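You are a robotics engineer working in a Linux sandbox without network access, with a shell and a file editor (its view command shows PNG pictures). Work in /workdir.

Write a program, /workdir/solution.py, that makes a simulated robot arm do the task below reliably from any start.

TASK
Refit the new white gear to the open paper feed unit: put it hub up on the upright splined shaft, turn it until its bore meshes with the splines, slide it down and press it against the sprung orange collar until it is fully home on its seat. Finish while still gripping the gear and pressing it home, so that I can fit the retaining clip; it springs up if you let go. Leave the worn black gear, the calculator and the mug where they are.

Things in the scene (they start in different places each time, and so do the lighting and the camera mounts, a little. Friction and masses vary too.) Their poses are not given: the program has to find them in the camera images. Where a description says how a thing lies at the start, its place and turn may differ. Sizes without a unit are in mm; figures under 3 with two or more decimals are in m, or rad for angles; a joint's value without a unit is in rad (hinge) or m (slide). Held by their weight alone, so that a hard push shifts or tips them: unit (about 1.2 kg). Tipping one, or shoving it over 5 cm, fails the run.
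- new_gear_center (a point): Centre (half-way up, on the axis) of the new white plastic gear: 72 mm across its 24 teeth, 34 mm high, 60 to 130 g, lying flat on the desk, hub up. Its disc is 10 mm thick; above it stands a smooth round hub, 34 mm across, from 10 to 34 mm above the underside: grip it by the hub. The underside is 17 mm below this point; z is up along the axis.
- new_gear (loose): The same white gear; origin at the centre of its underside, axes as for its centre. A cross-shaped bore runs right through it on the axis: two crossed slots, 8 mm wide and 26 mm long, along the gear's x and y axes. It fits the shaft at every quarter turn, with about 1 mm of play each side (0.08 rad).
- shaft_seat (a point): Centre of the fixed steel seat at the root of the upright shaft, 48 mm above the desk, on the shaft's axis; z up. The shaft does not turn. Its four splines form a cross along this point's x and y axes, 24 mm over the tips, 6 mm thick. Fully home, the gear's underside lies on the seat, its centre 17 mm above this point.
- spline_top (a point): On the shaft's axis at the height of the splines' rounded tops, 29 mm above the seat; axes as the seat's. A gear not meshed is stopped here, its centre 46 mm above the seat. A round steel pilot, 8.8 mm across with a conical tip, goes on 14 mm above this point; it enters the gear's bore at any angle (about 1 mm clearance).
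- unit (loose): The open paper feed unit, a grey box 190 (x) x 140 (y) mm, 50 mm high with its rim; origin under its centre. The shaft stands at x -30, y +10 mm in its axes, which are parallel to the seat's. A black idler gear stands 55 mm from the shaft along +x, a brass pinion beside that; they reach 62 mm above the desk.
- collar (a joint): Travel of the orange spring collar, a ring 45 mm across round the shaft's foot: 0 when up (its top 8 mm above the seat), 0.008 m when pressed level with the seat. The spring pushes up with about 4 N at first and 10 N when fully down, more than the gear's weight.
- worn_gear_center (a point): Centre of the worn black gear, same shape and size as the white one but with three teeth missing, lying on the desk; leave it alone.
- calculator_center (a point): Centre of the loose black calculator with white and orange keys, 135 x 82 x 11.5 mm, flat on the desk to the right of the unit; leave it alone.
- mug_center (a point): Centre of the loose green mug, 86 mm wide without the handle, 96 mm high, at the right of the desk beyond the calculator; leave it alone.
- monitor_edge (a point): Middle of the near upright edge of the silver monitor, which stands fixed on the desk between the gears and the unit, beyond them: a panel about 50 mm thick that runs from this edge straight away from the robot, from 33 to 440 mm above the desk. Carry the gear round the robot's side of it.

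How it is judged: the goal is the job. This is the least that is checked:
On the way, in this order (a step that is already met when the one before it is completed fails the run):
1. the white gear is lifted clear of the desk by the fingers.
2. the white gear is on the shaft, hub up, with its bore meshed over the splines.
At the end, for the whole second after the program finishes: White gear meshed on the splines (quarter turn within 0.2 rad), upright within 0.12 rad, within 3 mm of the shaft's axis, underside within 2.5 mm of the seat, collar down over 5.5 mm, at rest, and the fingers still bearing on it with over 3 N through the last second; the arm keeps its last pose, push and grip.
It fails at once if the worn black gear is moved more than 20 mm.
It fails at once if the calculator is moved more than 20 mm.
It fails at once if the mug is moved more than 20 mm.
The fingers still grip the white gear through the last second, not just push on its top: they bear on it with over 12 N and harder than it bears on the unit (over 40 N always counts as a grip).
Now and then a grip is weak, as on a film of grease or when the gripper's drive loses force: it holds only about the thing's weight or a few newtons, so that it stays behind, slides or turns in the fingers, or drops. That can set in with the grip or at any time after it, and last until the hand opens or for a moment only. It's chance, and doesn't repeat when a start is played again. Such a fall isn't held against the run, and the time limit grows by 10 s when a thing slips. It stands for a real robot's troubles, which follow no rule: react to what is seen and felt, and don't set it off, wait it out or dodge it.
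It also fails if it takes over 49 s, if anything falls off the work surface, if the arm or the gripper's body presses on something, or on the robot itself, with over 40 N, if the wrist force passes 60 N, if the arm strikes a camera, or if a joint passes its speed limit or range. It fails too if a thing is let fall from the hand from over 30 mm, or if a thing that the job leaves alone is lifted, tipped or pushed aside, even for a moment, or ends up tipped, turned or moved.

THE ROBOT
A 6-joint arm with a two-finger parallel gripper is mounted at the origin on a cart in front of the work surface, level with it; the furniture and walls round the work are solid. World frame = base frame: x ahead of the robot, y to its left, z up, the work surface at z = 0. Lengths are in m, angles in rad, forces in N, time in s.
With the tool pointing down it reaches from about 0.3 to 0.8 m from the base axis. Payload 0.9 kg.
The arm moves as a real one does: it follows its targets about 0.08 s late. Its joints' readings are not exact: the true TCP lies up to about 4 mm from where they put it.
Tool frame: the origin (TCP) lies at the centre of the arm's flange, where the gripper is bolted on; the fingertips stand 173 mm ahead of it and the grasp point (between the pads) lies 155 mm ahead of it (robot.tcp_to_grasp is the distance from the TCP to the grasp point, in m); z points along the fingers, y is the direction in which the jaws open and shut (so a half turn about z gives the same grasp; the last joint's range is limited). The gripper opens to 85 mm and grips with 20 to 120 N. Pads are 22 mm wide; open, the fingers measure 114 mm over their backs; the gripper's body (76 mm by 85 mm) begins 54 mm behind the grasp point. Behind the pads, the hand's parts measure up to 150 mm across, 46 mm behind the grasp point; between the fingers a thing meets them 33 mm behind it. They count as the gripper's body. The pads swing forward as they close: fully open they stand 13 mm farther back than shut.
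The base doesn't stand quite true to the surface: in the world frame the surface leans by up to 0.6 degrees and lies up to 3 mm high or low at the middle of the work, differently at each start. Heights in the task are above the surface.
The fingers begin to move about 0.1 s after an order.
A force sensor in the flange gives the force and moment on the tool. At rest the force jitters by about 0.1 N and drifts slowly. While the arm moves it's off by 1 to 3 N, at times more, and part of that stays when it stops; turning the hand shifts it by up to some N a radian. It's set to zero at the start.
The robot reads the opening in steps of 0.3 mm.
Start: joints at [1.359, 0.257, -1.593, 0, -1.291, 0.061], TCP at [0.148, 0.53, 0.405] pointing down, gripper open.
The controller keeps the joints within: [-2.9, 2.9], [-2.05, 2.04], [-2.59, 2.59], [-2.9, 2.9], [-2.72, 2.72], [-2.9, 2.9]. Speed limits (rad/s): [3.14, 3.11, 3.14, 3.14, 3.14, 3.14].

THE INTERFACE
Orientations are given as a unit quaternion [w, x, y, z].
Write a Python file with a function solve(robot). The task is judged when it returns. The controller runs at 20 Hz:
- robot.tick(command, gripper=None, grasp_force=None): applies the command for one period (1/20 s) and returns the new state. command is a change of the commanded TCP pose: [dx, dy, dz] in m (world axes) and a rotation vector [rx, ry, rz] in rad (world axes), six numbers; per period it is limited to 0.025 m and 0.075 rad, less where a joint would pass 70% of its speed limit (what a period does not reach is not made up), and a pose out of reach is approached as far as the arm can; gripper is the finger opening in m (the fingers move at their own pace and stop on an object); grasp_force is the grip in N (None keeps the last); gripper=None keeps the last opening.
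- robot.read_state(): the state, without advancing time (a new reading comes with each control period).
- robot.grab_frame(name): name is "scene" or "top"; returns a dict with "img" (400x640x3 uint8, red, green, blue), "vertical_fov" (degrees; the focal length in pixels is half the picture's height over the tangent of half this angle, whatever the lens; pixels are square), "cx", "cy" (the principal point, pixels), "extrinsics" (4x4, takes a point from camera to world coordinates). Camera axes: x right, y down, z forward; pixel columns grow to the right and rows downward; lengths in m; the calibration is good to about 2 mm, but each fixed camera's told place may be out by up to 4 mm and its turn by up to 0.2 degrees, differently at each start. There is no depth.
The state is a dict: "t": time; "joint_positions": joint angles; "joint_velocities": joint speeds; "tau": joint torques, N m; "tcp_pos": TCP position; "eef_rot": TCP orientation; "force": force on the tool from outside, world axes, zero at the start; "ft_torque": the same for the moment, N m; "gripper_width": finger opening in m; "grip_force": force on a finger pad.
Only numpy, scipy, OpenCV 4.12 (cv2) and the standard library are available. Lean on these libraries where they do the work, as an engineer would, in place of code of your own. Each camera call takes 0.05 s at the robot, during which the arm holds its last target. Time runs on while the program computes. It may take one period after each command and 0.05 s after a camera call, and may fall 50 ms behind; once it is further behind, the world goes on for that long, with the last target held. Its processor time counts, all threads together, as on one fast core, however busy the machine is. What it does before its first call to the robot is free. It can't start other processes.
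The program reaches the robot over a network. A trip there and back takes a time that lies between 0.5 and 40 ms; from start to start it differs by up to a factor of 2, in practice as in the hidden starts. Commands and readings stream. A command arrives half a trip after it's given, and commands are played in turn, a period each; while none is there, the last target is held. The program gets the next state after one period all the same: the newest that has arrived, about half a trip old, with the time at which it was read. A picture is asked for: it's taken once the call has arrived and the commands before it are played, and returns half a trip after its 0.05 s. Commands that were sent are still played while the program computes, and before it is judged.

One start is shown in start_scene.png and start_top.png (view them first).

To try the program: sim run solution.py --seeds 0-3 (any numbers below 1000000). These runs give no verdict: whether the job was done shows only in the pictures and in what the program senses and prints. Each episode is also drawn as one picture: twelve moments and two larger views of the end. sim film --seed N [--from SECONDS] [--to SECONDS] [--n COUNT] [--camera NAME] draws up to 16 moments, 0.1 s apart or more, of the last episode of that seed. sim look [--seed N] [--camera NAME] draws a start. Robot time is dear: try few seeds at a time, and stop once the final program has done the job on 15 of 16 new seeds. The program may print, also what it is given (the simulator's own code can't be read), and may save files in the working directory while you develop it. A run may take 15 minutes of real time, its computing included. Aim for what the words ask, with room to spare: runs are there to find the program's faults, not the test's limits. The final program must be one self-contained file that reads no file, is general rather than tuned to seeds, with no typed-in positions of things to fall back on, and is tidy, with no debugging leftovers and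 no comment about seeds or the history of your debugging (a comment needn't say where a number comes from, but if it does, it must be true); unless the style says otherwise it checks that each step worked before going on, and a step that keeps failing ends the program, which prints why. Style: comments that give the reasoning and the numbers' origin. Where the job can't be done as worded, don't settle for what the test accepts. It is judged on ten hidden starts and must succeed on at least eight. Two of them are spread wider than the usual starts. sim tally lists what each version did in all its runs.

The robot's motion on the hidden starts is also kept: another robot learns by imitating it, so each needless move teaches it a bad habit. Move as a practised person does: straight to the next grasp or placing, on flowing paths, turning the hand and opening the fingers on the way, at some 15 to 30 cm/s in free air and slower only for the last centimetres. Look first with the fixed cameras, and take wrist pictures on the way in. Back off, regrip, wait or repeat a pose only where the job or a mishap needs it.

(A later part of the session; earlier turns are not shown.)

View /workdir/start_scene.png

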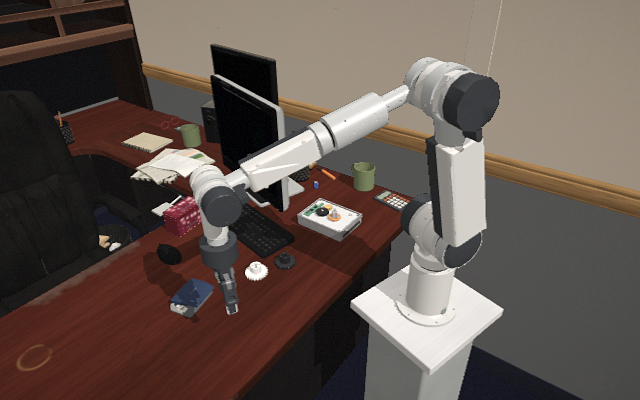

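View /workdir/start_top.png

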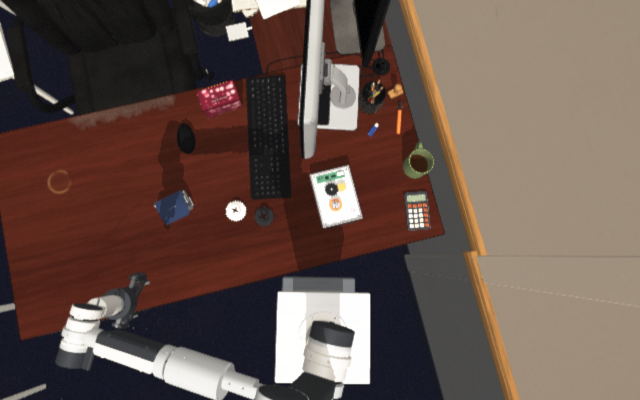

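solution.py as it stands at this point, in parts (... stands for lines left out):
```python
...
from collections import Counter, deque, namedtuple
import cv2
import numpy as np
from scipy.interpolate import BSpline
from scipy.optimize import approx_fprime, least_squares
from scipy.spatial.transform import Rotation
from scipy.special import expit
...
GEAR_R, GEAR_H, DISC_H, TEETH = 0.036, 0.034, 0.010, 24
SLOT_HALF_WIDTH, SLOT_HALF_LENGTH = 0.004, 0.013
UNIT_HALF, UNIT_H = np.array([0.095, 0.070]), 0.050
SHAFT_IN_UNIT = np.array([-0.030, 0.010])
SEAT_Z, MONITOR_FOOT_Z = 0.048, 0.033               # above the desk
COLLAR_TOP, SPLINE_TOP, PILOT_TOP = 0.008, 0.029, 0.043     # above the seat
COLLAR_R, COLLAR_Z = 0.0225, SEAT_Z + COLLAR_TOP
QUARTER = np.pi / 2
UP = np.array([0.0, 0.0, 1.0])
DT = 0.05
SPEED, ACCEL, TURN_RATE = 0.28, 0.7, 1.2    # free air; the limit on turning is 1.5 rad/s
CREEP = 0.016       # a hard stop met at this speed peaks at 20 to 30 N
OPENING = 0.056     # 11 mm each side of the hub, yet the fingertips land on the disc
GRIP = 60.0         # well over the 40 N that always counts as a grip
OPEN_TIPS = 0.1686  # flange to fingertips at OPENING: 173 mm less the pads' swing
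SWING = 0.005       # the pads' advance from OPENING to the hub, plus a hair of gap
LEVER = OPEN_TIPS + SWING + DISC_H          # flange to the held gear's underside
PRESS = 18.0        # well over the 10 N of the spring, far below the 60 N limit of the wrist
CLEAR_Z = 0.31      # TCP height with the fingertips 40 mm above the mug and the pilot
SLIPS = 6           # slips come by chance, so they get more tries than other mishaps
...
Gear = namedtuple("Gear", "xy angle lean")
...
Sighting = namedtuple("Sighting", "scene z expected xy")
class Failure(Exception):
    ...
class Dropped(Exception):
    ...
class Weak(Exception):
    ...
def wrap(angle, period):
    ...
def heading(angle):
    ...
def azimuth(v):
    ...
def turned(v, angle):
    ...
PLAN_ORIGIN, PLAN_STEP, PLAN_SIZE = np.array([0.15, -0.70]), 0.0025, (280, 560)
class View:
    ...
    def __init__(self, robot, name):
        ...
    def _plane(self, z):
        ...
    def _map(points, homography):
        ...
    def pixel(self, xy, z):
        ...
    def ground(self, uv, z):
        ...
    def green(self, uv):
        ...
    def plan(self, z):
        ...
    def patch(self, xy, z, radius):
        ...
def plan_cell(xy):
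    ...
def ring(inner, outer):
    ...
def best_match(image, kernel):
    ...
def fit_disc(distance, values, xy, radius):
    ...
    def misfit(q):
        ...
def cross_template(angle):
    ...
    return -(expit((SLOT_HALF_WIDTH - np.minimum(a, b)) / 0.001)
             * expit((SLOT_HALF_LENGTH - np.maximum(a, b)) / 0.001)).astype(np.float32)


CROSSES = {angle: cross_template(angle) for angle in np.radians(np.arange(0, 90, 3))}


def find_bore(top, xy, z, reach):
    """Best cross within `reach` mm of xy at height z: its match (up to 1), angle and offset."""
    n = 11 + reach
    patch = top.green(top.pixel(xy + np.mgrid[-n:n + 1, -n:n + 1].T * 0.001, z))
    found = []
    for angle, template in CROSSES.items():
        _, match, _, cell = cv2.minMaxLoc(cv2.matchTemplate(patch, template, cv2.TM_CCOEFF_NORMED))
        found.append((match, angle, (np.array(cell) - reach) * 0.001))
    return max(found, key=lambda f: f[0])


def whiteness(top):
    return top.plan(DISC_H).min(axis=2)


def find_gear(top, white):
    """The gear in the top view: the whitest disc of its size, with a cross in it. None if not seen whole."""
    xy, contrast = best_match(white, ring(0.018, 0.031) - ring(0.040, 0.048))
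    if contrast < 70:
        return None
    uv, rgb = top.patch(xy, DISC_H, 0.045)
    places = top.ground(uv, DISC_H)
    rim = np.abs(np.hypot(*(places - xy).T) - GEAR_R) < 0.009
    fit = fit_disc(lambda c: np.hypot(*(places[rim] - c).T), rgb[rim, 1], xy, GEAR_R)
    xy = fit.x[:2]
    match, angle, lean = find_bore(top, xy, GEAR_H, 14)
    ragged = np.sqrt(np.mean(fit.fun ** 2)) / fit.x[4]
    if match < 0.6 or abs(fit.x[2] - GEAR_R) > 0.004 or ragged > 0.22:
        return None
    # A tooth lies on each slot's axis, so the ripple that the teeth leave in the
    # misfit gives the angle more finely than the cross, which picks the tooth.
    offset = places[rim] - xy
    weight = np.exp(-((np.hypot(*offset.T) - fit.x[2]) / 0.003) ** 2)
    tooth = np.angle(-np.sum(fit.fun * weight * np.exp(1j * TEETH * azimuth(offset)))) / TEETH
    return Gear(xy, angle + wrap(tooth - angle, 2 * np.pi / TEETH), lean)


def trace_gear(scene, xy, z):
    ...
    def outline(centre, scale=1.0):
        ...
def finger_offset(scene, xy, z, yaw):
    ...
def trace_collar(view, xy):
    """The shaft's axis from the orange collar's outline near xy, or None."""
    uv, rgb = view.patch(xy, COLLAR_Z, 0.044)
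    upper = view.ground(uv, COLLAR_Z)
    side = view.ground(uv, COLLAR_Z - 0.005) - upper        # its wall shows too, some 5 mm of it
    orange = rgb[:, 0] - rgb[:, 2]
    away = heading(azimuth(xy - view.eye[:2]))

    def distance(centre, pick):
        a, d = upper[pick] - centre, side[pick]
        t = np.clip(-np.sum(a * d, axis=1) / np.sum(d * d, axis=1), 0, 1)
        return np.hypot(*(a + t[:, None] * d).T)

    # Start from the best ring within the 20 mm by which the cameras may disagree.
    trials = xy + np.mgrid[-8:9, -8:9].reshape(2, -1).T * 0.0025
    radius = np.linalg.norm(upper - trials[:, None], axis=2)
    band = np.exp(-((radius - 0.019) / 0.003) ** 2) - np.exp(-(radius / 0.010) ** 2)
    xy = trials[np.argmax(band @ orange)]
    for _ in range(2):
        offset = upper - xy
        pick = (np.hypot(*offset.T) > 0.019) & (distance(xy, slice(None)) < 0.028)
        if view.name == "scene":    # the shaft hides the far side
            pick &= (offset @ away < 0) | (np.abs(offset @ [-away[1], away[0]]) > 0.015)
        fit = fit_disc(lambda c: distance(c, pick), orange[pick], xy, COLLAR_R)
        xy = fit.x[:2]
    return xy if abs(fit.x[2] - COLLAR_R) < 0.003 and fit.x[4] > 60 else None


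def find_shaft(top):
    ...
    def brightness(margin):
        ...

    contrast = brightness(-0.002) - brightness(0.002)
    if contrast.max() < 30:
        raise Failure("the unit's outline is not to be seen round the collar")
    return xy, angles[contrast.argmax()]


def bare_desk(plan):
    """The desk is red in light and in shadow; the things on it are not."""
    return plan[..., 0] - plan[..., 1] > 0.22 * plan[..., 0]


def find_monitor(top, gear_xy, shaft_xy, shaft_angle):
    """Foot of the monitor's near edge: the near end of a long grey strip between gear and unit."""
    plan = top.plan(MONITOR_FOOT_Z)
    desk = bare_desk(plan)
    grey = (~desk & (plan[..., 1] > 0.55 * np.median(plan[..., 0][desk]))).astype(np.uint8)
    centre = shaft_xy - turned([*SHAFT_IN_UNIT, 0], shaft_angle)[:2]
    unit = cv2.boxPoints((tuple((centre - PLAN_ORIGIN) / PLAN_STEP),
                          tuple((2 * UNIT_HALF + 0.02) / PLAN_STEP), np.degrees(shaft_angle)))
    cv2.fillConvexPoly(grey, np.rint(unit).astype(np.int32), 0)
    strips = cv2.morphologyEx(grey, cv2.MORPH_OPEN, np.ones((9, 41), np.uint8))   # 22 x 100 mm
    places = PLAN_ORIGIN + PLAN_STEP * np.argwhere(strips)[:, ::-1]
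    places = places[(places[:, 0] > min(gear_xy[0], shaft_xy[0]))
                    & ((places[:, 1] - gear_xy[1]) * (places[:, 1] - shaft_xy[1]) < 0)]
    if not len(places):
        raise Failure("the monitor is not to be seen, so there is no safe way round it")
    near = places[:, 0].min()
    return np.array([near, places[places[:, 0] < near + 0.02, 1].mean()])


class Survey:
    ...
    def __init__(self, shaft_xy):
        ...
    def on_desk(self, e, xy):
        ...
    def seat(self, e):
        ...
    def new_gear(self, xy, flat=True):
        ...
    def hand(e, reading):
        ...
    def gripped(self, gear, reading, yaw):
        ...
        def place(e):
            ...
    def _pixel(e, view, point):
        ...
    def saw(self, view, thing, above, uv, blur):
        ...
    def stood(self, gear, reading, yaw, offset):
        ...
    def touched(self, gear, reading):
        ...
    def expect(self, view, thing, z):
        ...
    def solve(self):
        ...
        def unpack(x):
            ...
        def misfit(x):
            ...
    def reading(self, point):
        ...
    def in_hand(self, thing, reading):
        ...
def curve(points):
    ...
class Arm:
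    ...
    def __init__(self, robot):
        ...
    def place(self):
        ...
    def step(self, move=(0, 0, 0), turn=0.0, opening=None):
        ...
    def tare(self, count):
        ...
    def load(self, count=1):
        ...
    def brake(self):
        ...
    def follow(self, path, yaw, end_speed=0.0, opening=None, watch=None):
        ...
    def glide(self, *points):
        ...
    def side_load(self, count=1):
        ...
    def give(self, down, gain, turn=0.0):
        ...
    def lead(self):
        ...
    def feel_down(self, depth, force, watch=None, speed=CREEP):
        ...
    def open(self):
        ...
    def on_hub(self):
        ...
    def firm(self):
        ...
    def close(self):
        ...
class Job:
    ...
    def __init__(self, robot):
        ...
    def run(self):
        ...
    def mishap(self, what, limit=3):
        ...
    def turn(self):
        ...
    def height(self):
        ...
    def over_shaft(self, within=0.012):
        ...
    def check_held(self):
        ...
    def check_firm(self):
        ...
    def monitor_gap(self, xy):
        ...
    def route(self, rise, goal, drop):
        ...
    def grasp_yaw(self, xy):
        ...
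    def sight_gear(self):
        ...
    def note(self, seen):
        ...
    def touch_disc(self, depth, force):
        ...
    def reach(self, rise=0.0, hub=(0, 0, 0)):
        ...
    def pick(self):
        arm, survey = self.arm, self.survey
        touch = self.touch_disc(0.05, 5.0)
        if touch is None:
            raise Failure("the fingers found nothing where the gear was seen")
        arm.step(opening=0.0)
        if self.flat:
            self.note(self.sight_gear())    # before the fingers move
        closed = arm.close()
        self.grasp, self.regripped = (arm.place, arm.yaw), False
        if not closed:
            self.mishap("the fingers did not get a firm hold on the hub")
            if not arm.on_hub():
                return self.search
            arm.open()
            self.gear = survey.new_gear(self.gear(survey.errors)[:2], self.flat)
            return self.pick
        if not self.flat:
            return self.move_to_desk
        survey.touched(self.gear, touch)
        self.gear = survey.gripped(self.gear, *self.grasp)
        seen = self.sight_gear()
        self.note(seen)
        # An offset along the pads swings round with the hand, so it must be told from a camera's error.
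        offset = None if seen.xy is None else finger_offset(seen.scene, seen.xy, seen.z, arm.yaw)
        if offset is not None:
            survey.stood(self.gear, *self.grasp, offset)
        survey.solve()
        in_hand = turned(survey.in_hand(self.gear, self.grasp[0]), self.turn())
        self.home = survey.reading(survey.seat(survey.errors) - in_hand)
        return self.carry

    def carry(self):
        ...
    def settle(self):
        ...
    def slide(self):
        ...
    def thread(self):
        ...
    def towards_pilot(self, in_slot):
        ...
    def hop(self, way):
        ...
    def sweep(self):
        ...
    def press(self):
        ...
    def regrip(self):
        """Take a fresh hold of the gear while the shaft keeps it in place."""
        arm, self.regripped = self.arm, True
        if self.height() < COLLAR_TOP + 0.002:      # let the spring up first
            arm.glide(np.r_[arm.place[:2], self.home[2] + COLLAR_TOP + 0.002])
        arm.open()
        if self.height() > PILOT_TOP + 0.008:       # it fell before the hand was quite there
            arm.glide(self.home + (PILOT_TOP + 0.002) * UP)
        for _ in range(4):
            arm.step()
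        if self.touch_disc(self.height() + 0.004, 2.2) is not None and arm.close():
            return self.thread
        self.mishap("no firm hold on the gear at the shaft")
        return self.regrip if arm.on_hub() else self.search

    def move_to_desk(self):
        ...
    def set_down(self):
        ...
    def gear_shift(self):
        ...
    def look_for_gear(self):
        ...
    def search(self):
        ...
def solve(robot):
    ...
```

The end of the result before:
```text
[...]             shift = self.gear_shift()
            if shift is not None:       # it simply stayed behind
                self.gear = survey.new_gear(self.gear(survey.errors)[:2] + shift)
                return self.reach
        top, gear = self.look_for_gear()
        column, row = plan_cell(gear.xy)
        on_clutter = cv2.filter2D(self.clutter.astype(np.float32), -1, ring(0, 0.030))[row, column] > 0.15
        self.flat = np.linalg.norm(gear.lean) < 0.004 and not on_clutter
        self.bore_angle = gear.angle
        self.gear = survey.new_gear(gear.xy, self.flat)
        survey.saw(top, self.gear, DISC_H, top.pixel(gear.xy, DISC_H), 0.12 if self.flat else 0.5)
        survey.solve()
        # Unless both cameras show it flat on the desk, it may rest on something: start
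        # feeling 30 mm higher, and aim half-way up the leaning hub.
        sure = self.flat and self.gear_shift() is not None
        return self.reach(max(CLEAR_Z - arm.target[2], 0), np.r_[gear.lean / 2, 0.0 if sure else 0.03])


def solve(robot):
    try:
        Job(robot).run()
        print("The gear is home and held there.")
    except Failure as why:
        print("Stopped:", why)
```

```bash
cd /workdir; python3 - <<'E'
s=open('solution.py').read()
def between(a,b,new):
    global s
    i=s.index(a); j=s.index(b,i) if b else len(s); s=s[:i]+new+s[j:]
def rep(a,b):
    global s
    assert s.count(a)==1,(a,s.count(a)); s=s.replace(a,b)
rep("""    match, angle, lean = find_bore(top, xy, GEAR_H, 14)
    ragged = np.sqrt(np.mean(fit.fun ** 2)) / fit.x[4]
    if match < 0.6 or abs(fit.x[2] - GEAR_R) > 0.004 or ragged > 0.22:
        return None
""","""    # The misfit is under a tenth of the contrast for the gear, far more for the calculator's keys.
    ragged = np.sqrt(np.mean(fit.fun ** 2)) > 0.22 * fit.x[4]
    if ragged or abs(fit.x[2] - GEAR_R) > 0.004:
        return None
    angle, lean = find_bore(top, xy)
""")
rep("the whitest disc of its size, with a cross in it. None","the whitest disc of its size. None")
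between("def find_bore(","def whiteness(",'''def find_bore(top, xy):
    """Angle of the cross in the hub's top, and its offset from the disc's centre at xy.

    Should glare wash the cross out, the angle is a guess that the meshing turn puts right.
    """
    reach = 14      # mm; the offset of a gear that leans by 35 degrees
    patch = top.green(top.pixel(xy + np.mgrid[-11 - reach:12 + reach, -11 - reach:12 + reach].T * 0.001, GEAR_H))
    found = []
    for angle, template in CROSSES.items():
        _, match, _, cell = cv2.minMaxLoc(cv2.matchTemplate(patch, template, cv2.TM_CCOEFF_NORMED))
        found.append((match, angle, (np.array(cell) - reach) * 0.001))
    match, angle, offset = max(found, key=lambda f: f[0])
    return angle, offset * (match > 0.6)


''')
rep("abs(fit.x[2] - COLLAR_R) < 0.003 and fit.x[4] > 60","abs(fit.x[2] - COLLAR_R) < 0.005 and fit.x[4] > 35")
between("def bare_desk(","    centre = shaft_xy",'''def bare_desk(plan):
    """The desk is red in light and in shadow; the things on it are not."""
    return plan[..., 0] - plan[..., 1] > 0.2 * plan[..., 0]


def find_monitor(top, gear_xy, shaft_xy, shaft_angle):
    """Foot of the monitor's near edge: the near end of a long grey strip between gear and unit."""
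    plan = top.plan(MONITOR_FOOT_Z)
    desk = bare_desk(plan)
    # Even in shade the silver edge is well up from black, which the keyboard beside it is not.
    black, bright = np.percentile(plan[..., 1][~desk], 10), np.median(plan[..., 0][desk])
    grey = (~desk & (plan[..., 1] > black + 0.35 * (bright - black))).astype(np.uint8)
''')
rep("""        if not closed:
            self.mishap("the fingers did not get a firm hold on the hub")
            if not arm.on_hub():
                return self.search
""","""        if not arm.on_hub():
            self.mishap("the fingers missed the hub")
            return self.search
        if not closed:
            self.mishap("the grip went weak", SLIPS)
""")
rep("""        self.mishap("no firm hold on the gear at the shaft")
        return self.regrip if arm.on_hub() else self.search""","""        if arm.on_hub():
            self.mishap("the grip went weak", SLIPS)
            return self.regrip
        self.mishap("the gear is not on the shaft")
        return self.search""")
open('solution.py','w').write(s)
E
python3 t7.py | cut -c1-26,62-; sed -n 285,690p solution.py
```

```text
r00466 m [0.62  0.069] mon 89/29 aslant [-2.3 -5.9] | 0.0/-0 0.0 0; 0.1/-0 0.2 0; 0.0/-0 0.0 3;
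r05702 m [0.615 0.064] mon 94/35 aslant [ 8.3 -2.3] | 0.0/-0 0.0 0; 0.1/0 0.2 0; 0.0/0 0.0 3;
r14134 m [0.618 0.067] mon 84/32 aslant [-9.4  0.1] | 0.0/0 0.0 0; 0.1/0 0.4 0; 0.0/-0 0.0 3;
r14419 m [0.618 0.061] mon 86/32 aslant [2.3 4.1] | 0.0/0 0.0 0; 0.1/-0 0.1 0; 0.0/-0 0.0 3;
r19645 m [0.623 0.068] mon 91/33 aslant [ 4.7 -7.2] | 0.0/-0 0.0 0; 0.1/-0 0.6 0; 0.0/0 0.0 3;
r23781 m [0.62  0.066] mon 89/31 aslant [ 2.2 -6.5] | 0.0/-0 0.0 0; 0.1/-0 0.3 0; 0.0/0 0.0 3;
r26933 m [0.618 0.07 ] mon 99/37 aslant [ 2.3 -2.8] | 0.0/-0 0.0 0; 0.1/0 0.4 0; 0.0/-0 0.0 3;
r31679 m [0.623 0.061] mon 93/31 aslant [ 0.8 -0.1] | 0.0/0 0.0 0; 0.2/-0 0.3 0; 0.0/-0 0.0 3;
r35225 m [0.62  0.063] mon 93/30 aslant [ 9.  -2.6] | 0.0/0 0.0 0; 0.2/-0 0.4 0; 0.0/0 0.0 1;
r51266 m [0.618 0.061] mon 103/32 aslant [2.4 5.9] | 0.0/0 0.0 0; 0.1/-0 0.3 0; 0.0/0 0.0 3;
r53932 m [0.62  0.063] mon 95/32 aslant [ 7.5 -0.9] | 0.0/0 0.0 0; 0.1/0 0.7 0; 0.0/0 0.0 3;
r54351 m [0.615 0.06 ] mon 90/35 aslant [ 4.3 -4.5] | 0.0/0 0.0 0; 0.0/0 1.3 0; 0.0/-0 0.0 1;
r57663 m [0.625 0.065] mon 95/36 aslant [-8.4  3.2] | 0.0/0 0.0 0; 0.0/0 0.5 0; 0.0/0 0.0 3;
r57843 m [0.62  0.064] mon 79/32 aslant [-2.2 -2.6] | 0.0/0 0.0 0; FAIL the orange col; 0.0/0 0.0 3;
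r60021 m [0.615 0.063] mon 102/34 aslant [-6.1 -0.6] | 0.0/-0 0.0 0; 0.1/-0 0.6 0; 0.0/-0 0.0 3;
r60064 m [0.618 0.063] mon 91/34 aslant [4.7 1.7] | 0.0/-0 0.0 0; 0.1/0 0.3 0; 0.0/-0 0.0 1;
r65880 m [0.62  0.063] mon 88/35 aslant [-11.7   8.4] | 0.0/0 0.0 0; 0.0/-0 0.1 0; 0.0/0 0.0 3;
r67145 m [0.625 0.065] mon 102/33 aslant [-10.8  10.7] | 0.0/0 0.0 0; 0.1/0 0.6 0; 0.0/0 0.0 3;
r67477 m [0.615 0.07 ] mon 104/31 aslant [ 2.7 -1.5] | 0.0/0 0.0 0; 0.1/-0 0.6 0; 0.0/-0 0.0 1;
r70228 m [0.61  0.064] mon 104/37 aslant [-0.5  4.6] | 0.0/-0 0.0 3; 0.1/-0 1.1 0; 0.0/0 0.0 1;
r75640 m [0.62  0.063] mon 93/34 aslant [-9.6 -0.6] | 0.0/-0 0.0 0; 0.0/0 0.3 0; 0.0/-0 0.0 1;
r78114 m [0.615 0.069] mon 90/33 aslant [ 1.3 -0.3] | 0.0/0 0.0 0; 0.1/0 0.5 0; 0.0/-0 0.0 3;
r78953 m [0.623 0.063] mon 93/31 aslant [-7.2  1.7] | 0.0/0 0.0 0; 0.1/-0 0.2 0; 0.0/0 0.0 3;
r86836 m [0.618 0.066] mon 78/32 aslant [ 0.8 -2.8] | 0.0/-0 0.0 0; 0.2/-0 2.5 0; 0.0/0 0.0 3;
r93471 m [0.615 0.065] mon 84/37 aslant [7.4 2.6] | 0.0/-0 0.0 0; 0.1/-1 0.4 0; 0.0/0 0.0 3;
r96790 m [0.618 0.071] mon 88/34 aslant [-5.6 -2.9] | 0.0/-0 0.0 0; 0.0/-0 3.2 0; 0.0/-0 0.0 1;
    xy = trials[np.argmax(band @ orange)]
    for _ in range(2):
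        offset = upper - xy
        pick = (np.hypot(*offset.T) > 0.019) & (distance(xy, slice(None)) < 0.028)
        if view.name == "scene":    # the shaft hides the far side
            pick &= (offset @ away < 0) | (np.abs(offset @ [-away[1], away[0]]) > 0.015)
        fit = fit_disc(lambda c: distance(c, pick), orange[pick], xy, COLLAR_R)
        xy = fit.x[:2]
    return xy if abs(fit.x[2] - COLLAR_R) < 0.005 and fit.x[4] > 35 else None


def find_shaft(top):
    """The shaft's place, and the splines' angle, which is that of the unit's outline."""
    plan = top.plan(COLLAR_Z)
    orange = np.maximum(plan[..., 0] - plan[..., 2], 0) * (plan[..., 0] > 140)
    xy, _ = best_match(orange, ring(0.016, 0.022) - ring(0, 0.012) - ring(0.026, 0.031))
    xy = trace_collar(top, xy)
    if xy is None:
        raise Failure("the orange collar is not to be seen")
    along, one = np.linspace(-0.9, 0.9, 12), np.ones(12)
    sides = np.r_[np.c_[one, along], np.c_[-one, along], np.c_[along, one], np.c_[along, -one]]
    angles = np.radians(np.arange(-180, 180, 0.5))

    def brightness(margin):
        points = (sides * (UNIT_HALF + margin) - SHAFT_IN_UNIT) @ [1, 1j] * np.exp(1j * angles)[:, None]
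        return top.green(top.pixel(xy + np.stack([points.real, points.imag], -1), UNIT_H)).mean(axis=1)

    contrast = brightness(-0.002) - brightness(0.002)
    if contrast.max() < 30:
        raise Failure("the unit's outline is not to be seen round the collar")
    return xy, angles[contrast.argmax()]


def bare_desk(plan):
    """The desk is red in light and in shadow; the things on it are not."""
    return plan[..., 0] - plan[..., 1] > 0.2 * plan[..., 0]


def find_monitor(top, gear_xy, shaft_xy, shaft_angle):
    """Foot of the monitor's near edge: the near end of a long grey strip between gear and unit."""
    plan = top.plan(MONITOR_FOOT_Z)
    desk = bare_desk(plan)
    # Even in shade the silver edge is well up from black, which the keyboard beside it is not.
    black, bright = np.percentile(plan[..., 1][~desk], 10), np.median(plan[..., 0][desk])
    grey = (~desk & (plan[..., 1] > black + 0.35 * (bright - black))).astype(np.uint8)
    centre = shaft_xy - turned([*SHAFT_IN_UNIT, 0], shaft_angle)[:2]
    unit = cv2.boxPoints((tuple((centre - PLAN_ORIGIN) / PLAN_STEP),
                          tuple((2 * UNIT_HALF + 0.02) / PLAN_STEP), np.degrees(shaft_angle)))
    cv2.fillConvexPoly(grey, np.rint(unit).astype(np.int32), 0)
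    strips = cv2.morphologyEx(grey, cv2.MORPH_OPEN, np.ones((9, 41), np.uint8))   # 22 x 100 mm
    places = PLAN_ORIGIN + PLAN_STEP * np.argwhere(strips)[:, ::-1]
    places = places[(places[:, 0] > min(gear_xy[0], shaft_xy[0]))
                    & ((places[:, 1] - gear_xy[1]) * (places[:, 1] - shaft_xy[1]) < 0)]
    if not len(places):
        raise Failure("the monitor is not to be seen, so there is no safe way round it")
    near = places[:, 0].min()
    return np.array([near, places[places[:, 0] < near + 0.02, 1].mean()])


class Survey:
    """Weighs all that was seen and felt against the stated errors of cameras, desk and arm.

    Points are functions of the unknown errors `e`. The spreads are about half
    of each stated bound. All errors are small, so one linear step finds them.
    """

    def __init__(self, shaft_xy):
        self.shaft_xy = shaft_xy
        camera = [0.002] * 3 + [0.0016] * 3     # its place (4 mm) and turn (0.2 degrees)
        self.spreads = {
            "top": camera,
            "scene": camera,
            "desk": [0.002, 0.004, 0.004],      # height (3 mm) and lean (0.6 degrees)
            "arm": [0.0013] * 3,                # TCP error (4 mm in all); it swings with the arm
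            "shaft": [0.1, 0.1],
        }
        self.misfits = []
        self.errors = {name: np.zeros(len(s)) for name, s in self.spreads.items()}

    def on_desk(self, e, xy):
        return np.r_[xy, e["desk"] @ np.r_[1, xy - self.shaft_xy]]

    def seat(self, e):
        return self.on_desk(e, self.shaft_xy + e["shaft"]) + SEAT_Z * UP

    def new_gear(self, xy, flat=True):
        """The gear's underside wherever it lies now: near xy, flat on the desk or on something."""
        name = f"gear{len(self.spreads)}"
        self.spreads[name] = [0.1, 0.1, 0.0003 if flat else 0.03]
        self.errors[name] = np.zeros(3)
        return lambda e: self.on_desk(e, xy) + e[name]

    @staticmethod
    def hand(e, reading):
        return reading + turned(e["arm"], azimuth(reading))

    def gripped(self, gear, reading, yaw):
        """The fingers centre the gear across the jaws and leave it as it lay along the pads."""
        jaws = np.r_[heading(yaw + QUARTER), 0]

        def place(e):
            lying = gear(e)
            return lying + jaws * (jaws @ (self.hand(e, reading) - lying))
        return place

    @staticmethod
    def _pixel(e, view, point):
        ray = point - view.eye - e[view.name][:3]
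        uvw = view.rays @ (ray - np.cross(e[view.name][3:], ray))
        return uvw[:2] / uvw[2]

    def saw(self, view, thing, above, uv, blur):
        """The point `above` over `thing` showed at pixel uv, to within `blur` pixels."""
        self.misfits.append(lambda e: (self._pixel(e, view, thing(e) + above * UP) - uv) / blur)

    def stood(self, gear, reading, yaw, offset):
        """The hand was seen to stand `offset` along the pads from the gear, to about 1 mm."""
        pads = np.r_[heading(yaw), 0]
        self.misfits.append(lambda e: [(pads @ (self.hand(e, reading) - gear(e)) - offset) / 0.001])

    def touched(self, gear, reading):
        """The open fingertips met the disc; their length is known to about 1.5 mm."""
        self.misfits.append(lambda e: [(self.hand(e, reading)[2] - OPEN_TIPS - DISC_H - gear(e)[2]) / 0.0015])

    def expect(self, view, thing, z):
        """Where the view, taken at its word, would put the thing if it lay at height z."""
        return view.ground(self._pixel(self.errors, view, thing(self.errors)), z)

    def solve(self):
        spread = np.concatenate(list(self.spreads.values()))
        ends = np.cumsum([0] + [len(s) for s in self.spreads.values()])

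        def unpack(x):
            x = x * spread
            return {name: x[a:b] for name, a, b in zip(self.spreads, ends, ends[1:])}

        def misfit(x):
            e = unpack(x)
            return np.concatenate([m(e) for m in self.misfits])

        zero = np.zeros(len(spread))
        slope = approx_fprime(zero, misfit, 1e-3)
        self.errors = unpack(np.linalg.solve(slope.T @ slope + np.eye(len(zero)), -slope.T @ misfit(zero)))

    def reading(self, point):
        """What the arm reads when its TCP is truly at the point."""
        return point - turned(self.errors["arm"], azimuth(point))

    def in_hand(self, thing, reading):
        return thing(self.errors) - self.hand(self.errors, reading)


# ------------------------------------------------------------------ moving

def curve(points):
    """A smooth path from the first point to the last that leans towards those between."""
    degree = min(3, len(points) - 1)
    knots = np.r_[np.zeros(degree), np.linspace(0, 1, len(points) - degree + 1), np.ones(degree)]
    return BSpline(knots, np.array(points), degree)(np.linspace(0, 1, 150))


class Arm:
    """The hand, pointing down, with its commanded place and yaw and a zeroed wrist sensor."""

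    def __init__(self, robot):
        self.robot, self.state = robot, robot.read_state()
        self.target = np.array(self.state["tcp_pos"])
        self.yaw = azimuth(Rotation.from_quat(self.state["eef_rot"], scalar_first=True).apply([1, 0, 0]))
        self.velocity = np.zeros(3)
        self.wrenches = deque([np.zeros(6)], maxlen=8)
        self.zero = np.zeros(6)

    @property
    def place(self):
        return np.array(self.state["tcp_pos"])

    def step(self, move=(0, 0, 0), turn=0.0, opening=None):
        self.state = self.robot.tick([*move, 0, 0, turn], gripper=opening, grasp_force=GRIP)
        self.target = self.target + move
        self.yaw += turn
        self.velocity = np.asarray(move) / DT
        self.wrenches.append(np.r_[self.state["force"], self.state["ft_torque"]])

    def tare(self, count):
        self.zero = np.mean(list(self.wrenches)[-count:], axis=0)

    def load(self, count=1):
        return np.mean(list(self.wrenches)[-count:], axis=0) - self.zero

    def brake(self):
        while np.linalg.norm(self.velocity) > 0.04:
            self.step(self.velocity * DT * 0.6)
        self.step()

    def follow(self, path, yaw, end_speed=0.0, opening=None, watch=None):
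        """Run along a path, easing off in bends and towards the end, turning on the way."""
        ds = np.maximum(np.linalg.norm(np.diff(path, axis=0), axis=1), 1e-9)
        s = np.r_[0, np.cumsum(ds)]
        bend = np.linalg.norm(np.diff(np.diff(path, axis=0) / ds[:, None], axis=0), axis=1) / ds[1:]
        turn, span = yaw - self.yaw, 0.9 * s[-1]            # the turn is over before the arrival
        cruise = min(SPEED, TURN_RATE * span / (1.5 * abs(turn) + 1e-9))
        v2 = np.r_[0, np.minimum(cruise ** 2, 1.5 * ACCEL / (bend + 1e-9)), end_speed ** 2]
        gained = 2 * ACCEL * s
        v2 = np.minimum(np.minimum.accumulate(v2 - gained) + gained,
                        np.minimum.accumulate((v2 + gained)[::-1])[::-1] - gained)
        v = np.sqrt(np.maximum(v2, 0))
        t = np.r_[0, np.cumsum(2 * ds / (v[1:] + v[:-1]))]
        first_yaw = self.yaw
        for d in np.interp(np.linspace(0, t[-1], int(t[-1] / DT) + 2)[1:], t, s):
            u = min(d / span, 1)
            point = np.array([np.interp(d, s, axis) for axis in path.T])
            self.step(point - self.target, first_yaw + turn * u * u * (3 - 2 * u) - self.yaw, opening)
            if watch:
                watch()

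    def glide(self, *points):
        self.follow(curve([self.target, *points]), self.yaw)

    def side_load(self, count=1):
        """Read from the moment: over the long lever to the gear that is finer than
        the force reading, and shifts far less when the hand turns."""
        load = self.load(count)
        return np.array([-load[4], load[3]]) / LEVER

    def give(self, down, gain, turn=0.0):
        """One period of going down while giving way sideways by `gain` m per N."""
        load, side = self.load(), self.side_load()
        way = heading(azimuth(side))
        excess = max(side @ way - 0.15 - 0.15 * max(load[2], 0), 0)     # beyond noise and friction
        # The joints stick until the target is up to 3 mm away; leading by much more only winds them up.
        room = max(0.004 - (self.target - self.place)[:2] @ way, 0)
        twist = np.sign(load[5]) * max(abs(load[5]) - 0.12, 0)
        self.step([*way * min(gain * excess, 0.0008, room), -down], turn + np.clip(0.05 * twist, -0.01, 0.01))

    def lead(self):
        """How far the target lies below the hand."""
        return self.place[2] - self.target[2]

    def feel_down(self, depth, force, watch=None, speed=CREEP):
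        """Creep down until the push jumps by `force`; False if it doesn't within `depth`."""
        floor = self.target[2] - depth
        while self.target[2] > floor:
            earlier = np.median(self.wrenches, axis=0)
            self.step(-speed * DT * UP)
            if self.wrenches[-1][2] - earlier[2] > force:
                self.zero = earlier
                return True
            if watch:
                watch()
        return False

    def open(self):
        for _ in range(14):
            self.step(opening=OPENING)
            if self.state["gripper_width"] > OPENING - 0.002:
                break

    def on_hub(self):
        """The 34 mm hub reads about 32 mm when squeezed."""
        return 0.028 < self.state["gripper_width"] < 0.037

    def firm(self):
        return self.on_hub() and self.state["grip_force"] > 0.7 * GRIP

    def close(self):
        """Shut the fingers; whether they then hold the hub firmly."""
        count = 0
        for _ in range(12):
            self.step(opening=0.0)
            count = count + 1 if self.firm() else 0
            if count == 2:
                return True
        return False


# ------------------------------------------------------------------ the job

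class Job:
    """Each step checks its result and returns the step to take next, or None when done."""

    def __init__(self, robot):
        self.robot, self.arm = robot, Arm(robot)
        top, scene = View(robot, "top"), View(robot, "scene")
        self.white = whiteness(top)
        gear = find_gear(top, self.white)
        if gear is None:
            raise Failure("the white gear is not to be seen")
        self.shaft, self.spline_angle = find_shaft(top)
        self.monitor = find_monitor(top, gear.xy, self.shaft, self.spline_angle)
        self.clutter = (~bare_desk(top.plan(2 * DISC_H))).astype(np.uint8)
        for plan in (self.clutter, self.white):     # both now show all but the gear
            cv2.circle(plan, plan_cell(gear.xy), round(0.042 / PLAN_STEP), 0, -1)

        survey = self.survey = Survey(self.shaft)
        survey.saw(top, survey.seat, COLLAR_TOP, top.pixel(self.shaft, COLLAR_Z), 0.15)
        aslant = trace_collar(scene, self.shaft)
        if aslant is not None:
            survey.saw(scene, survey.seat, COLLAR_TOP, scene.pixel(aslant, COLLAR_Z), 0.25)
        self.gear = survey.new_gear(gear.xy)
        survey.saw(top, self.gear, DISC_H, top.pixel(gear.xy, DISC_H), 0.12)
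        survey.solve()

        self.bore_angle = gear.angle    # of the gear where it lies
        self.flat = True                # it lies flat on the desk
        self.grasp = None               # TCP reading and yaw at the last grasp on the desk
        self.home = None                # TCP reading with the gear fully home
        self.regripped = False          # at the shaft, since that grasp
        self.mishaps = Counter()

    def run(self):
        step = self.reach
        while step:
            try:
                step = step()
            except Dropped:
                self.mishap("the gear slipped out of the fingers", SLIPS)
                self.arm.brake()
                step = self.regrip if self.over_shaft() else self.search
            except Weak:
                self.mishap("the grip went weak", SLIPS)
                step = self.set_down

    def mishap(self, what, limit=3):
        self.mishaps[what] += 1
        if self.mishaps[what] == limit:
            raise Failure(f"{what}, {limit} times over")
        print(f"{self.arm.state['t']:.1f} s: {what}")

    # ---- where things stand

    def turn(self):
        """The least turn that brings the bore into line with the splines."""
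        return wrap(self.spline_angle - self.bore_angle, QUARTER)

    def height(self):
        """The held gear's underside above the seat."""
        return self.arm.place[2] - self.home[2]

    def over_shaft(self, within=0.012):
        return np.linalg.norm((self.arm.place - self.home)[:2]) < within

    def check_held(self):
        if self.arm.state["gripper_width"] < 0.027:
            raise Dropped

    def check_firm(self):
        """Close to the shaft, the shaft is the nearest place to rest a weakly held gear."""
        self.check_held()
        if not self.arm.firm() and not self.over_shaft(0.13):
            raise Weak

    def monitor_gap(self, xy):
        """Distance from the monitor's middle plane, which runs on from its edge along x."""
        offset = xy - self.monitor
        return np.hypot(np.minimum(offset[..., 0], 0), offset[..., 1])

    def route(self, rise, goal, drop):
        """Up by `rise`, across, and down by `drop` onto the goal, round the monitor if need be."""
        start = self.arm.target
        out = [start, start + rise / 2 * UP, start + rise * UP] if rise else [start]
        into = [goal + drop * UP, goal + drop / 2 * UP, goal]
        # The wrist stands 85 mm out and the panel 25 mm; 30 mm more is margin.
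        room = min(0.14, self.monitor_gap(start[:2]) - 0.003, self.monitor_gap(goal[:2]) - 0.003)
        for detour in np.arange(0, 0.3, 0.015):
            path = curve([*out, (out[-1] + into[0]) / 2 - [detour, 0, 0], *into])
            if self.monitor_gap(path[:, :2]).min() >= room:
                return path
        raise Failure("there is no way round the monitor")

    def grasp_yaw(self, xy):
        """The hub is round, so take the yaw that keeps the fingers clear and the wrist easy."""
        arm = self.arm
        easy = arm.yaw + azimuth(xy) - azimuth(arm.target)      # the last joint need not move
        yaws = azimuth(xy) + np.radians(np.arange(-90, 90, 5))
        out, across = np.mgrid[0.044:0.075:0.004, -0.016:0.017:0.004].reshape(2, -1, 1)
        out, across = np.r_[out, -out], np.r_[across, across]
        fingers = xy + out * heading(yaws + QUARTER)[:, None] + across * heading(yaws)[:, None]
        cells = ((fingers - PLAN_ORIGIN) / PLAN_STEP).astype(np.float32)
        weight = np.exp(-np.abs(out[:, 0]) / 0.012)
        crowding = cv2.remap(self.clutter, cells, None, cv2.INTER_NEAREST) @ weight / weight.sum()
        # At the shaft, the knuckles (75 mm out) must also keep off the monitor.
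        knuckle = 0.075 * heading(yaws + self.turn() + QUARTER)
        squeeze = np.maximum(0.06 - self.monitor_gap(self.shaft + np.stack([knuckle, -knuckle])).min(axis=0), 0)
        # There the last joint (2.9 rad each way) must keep room for the meshing turn.
        wound = np.abs(azimuth(self.shaft) - yaws - self.turn()) > 2.4
        return yaws[np.argmin(20 * crowding + 50 * squeeze + 100 * wound + 0.3 * (yaws - easy) ** 2)]

    def sight_gear(self):
        """Take a scene picture, and trace the gear near where it is expected."""
        scene = View(self.robot, "scene")
        z = self.gear(self.survey.errors)[2]
        expected = self.survey.expect(scene, self.gear, z)
        return Sighting(scene, z, expected, trace_gear(scene, expected, z))

    def note(self, seen):
        if seen.xy is not None:
            self.survey.saw(seen.scene, self.gear, 0, seen.scene.pixel(seen.xy, seen.z), 0.2)

    def touch_disc(self, depth, force):
        """Feel for the disc with the open fingers, and make room for their swing as they close."""
        arm = self.arm
        if not arm.feel_down(depth, force):
            return None
        touch = arm.place
        arm.step((arm.lead() + SWING) * UP)
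        for _ in range(2):      # the fingers, slow to start, then keep behind the rising arm
```

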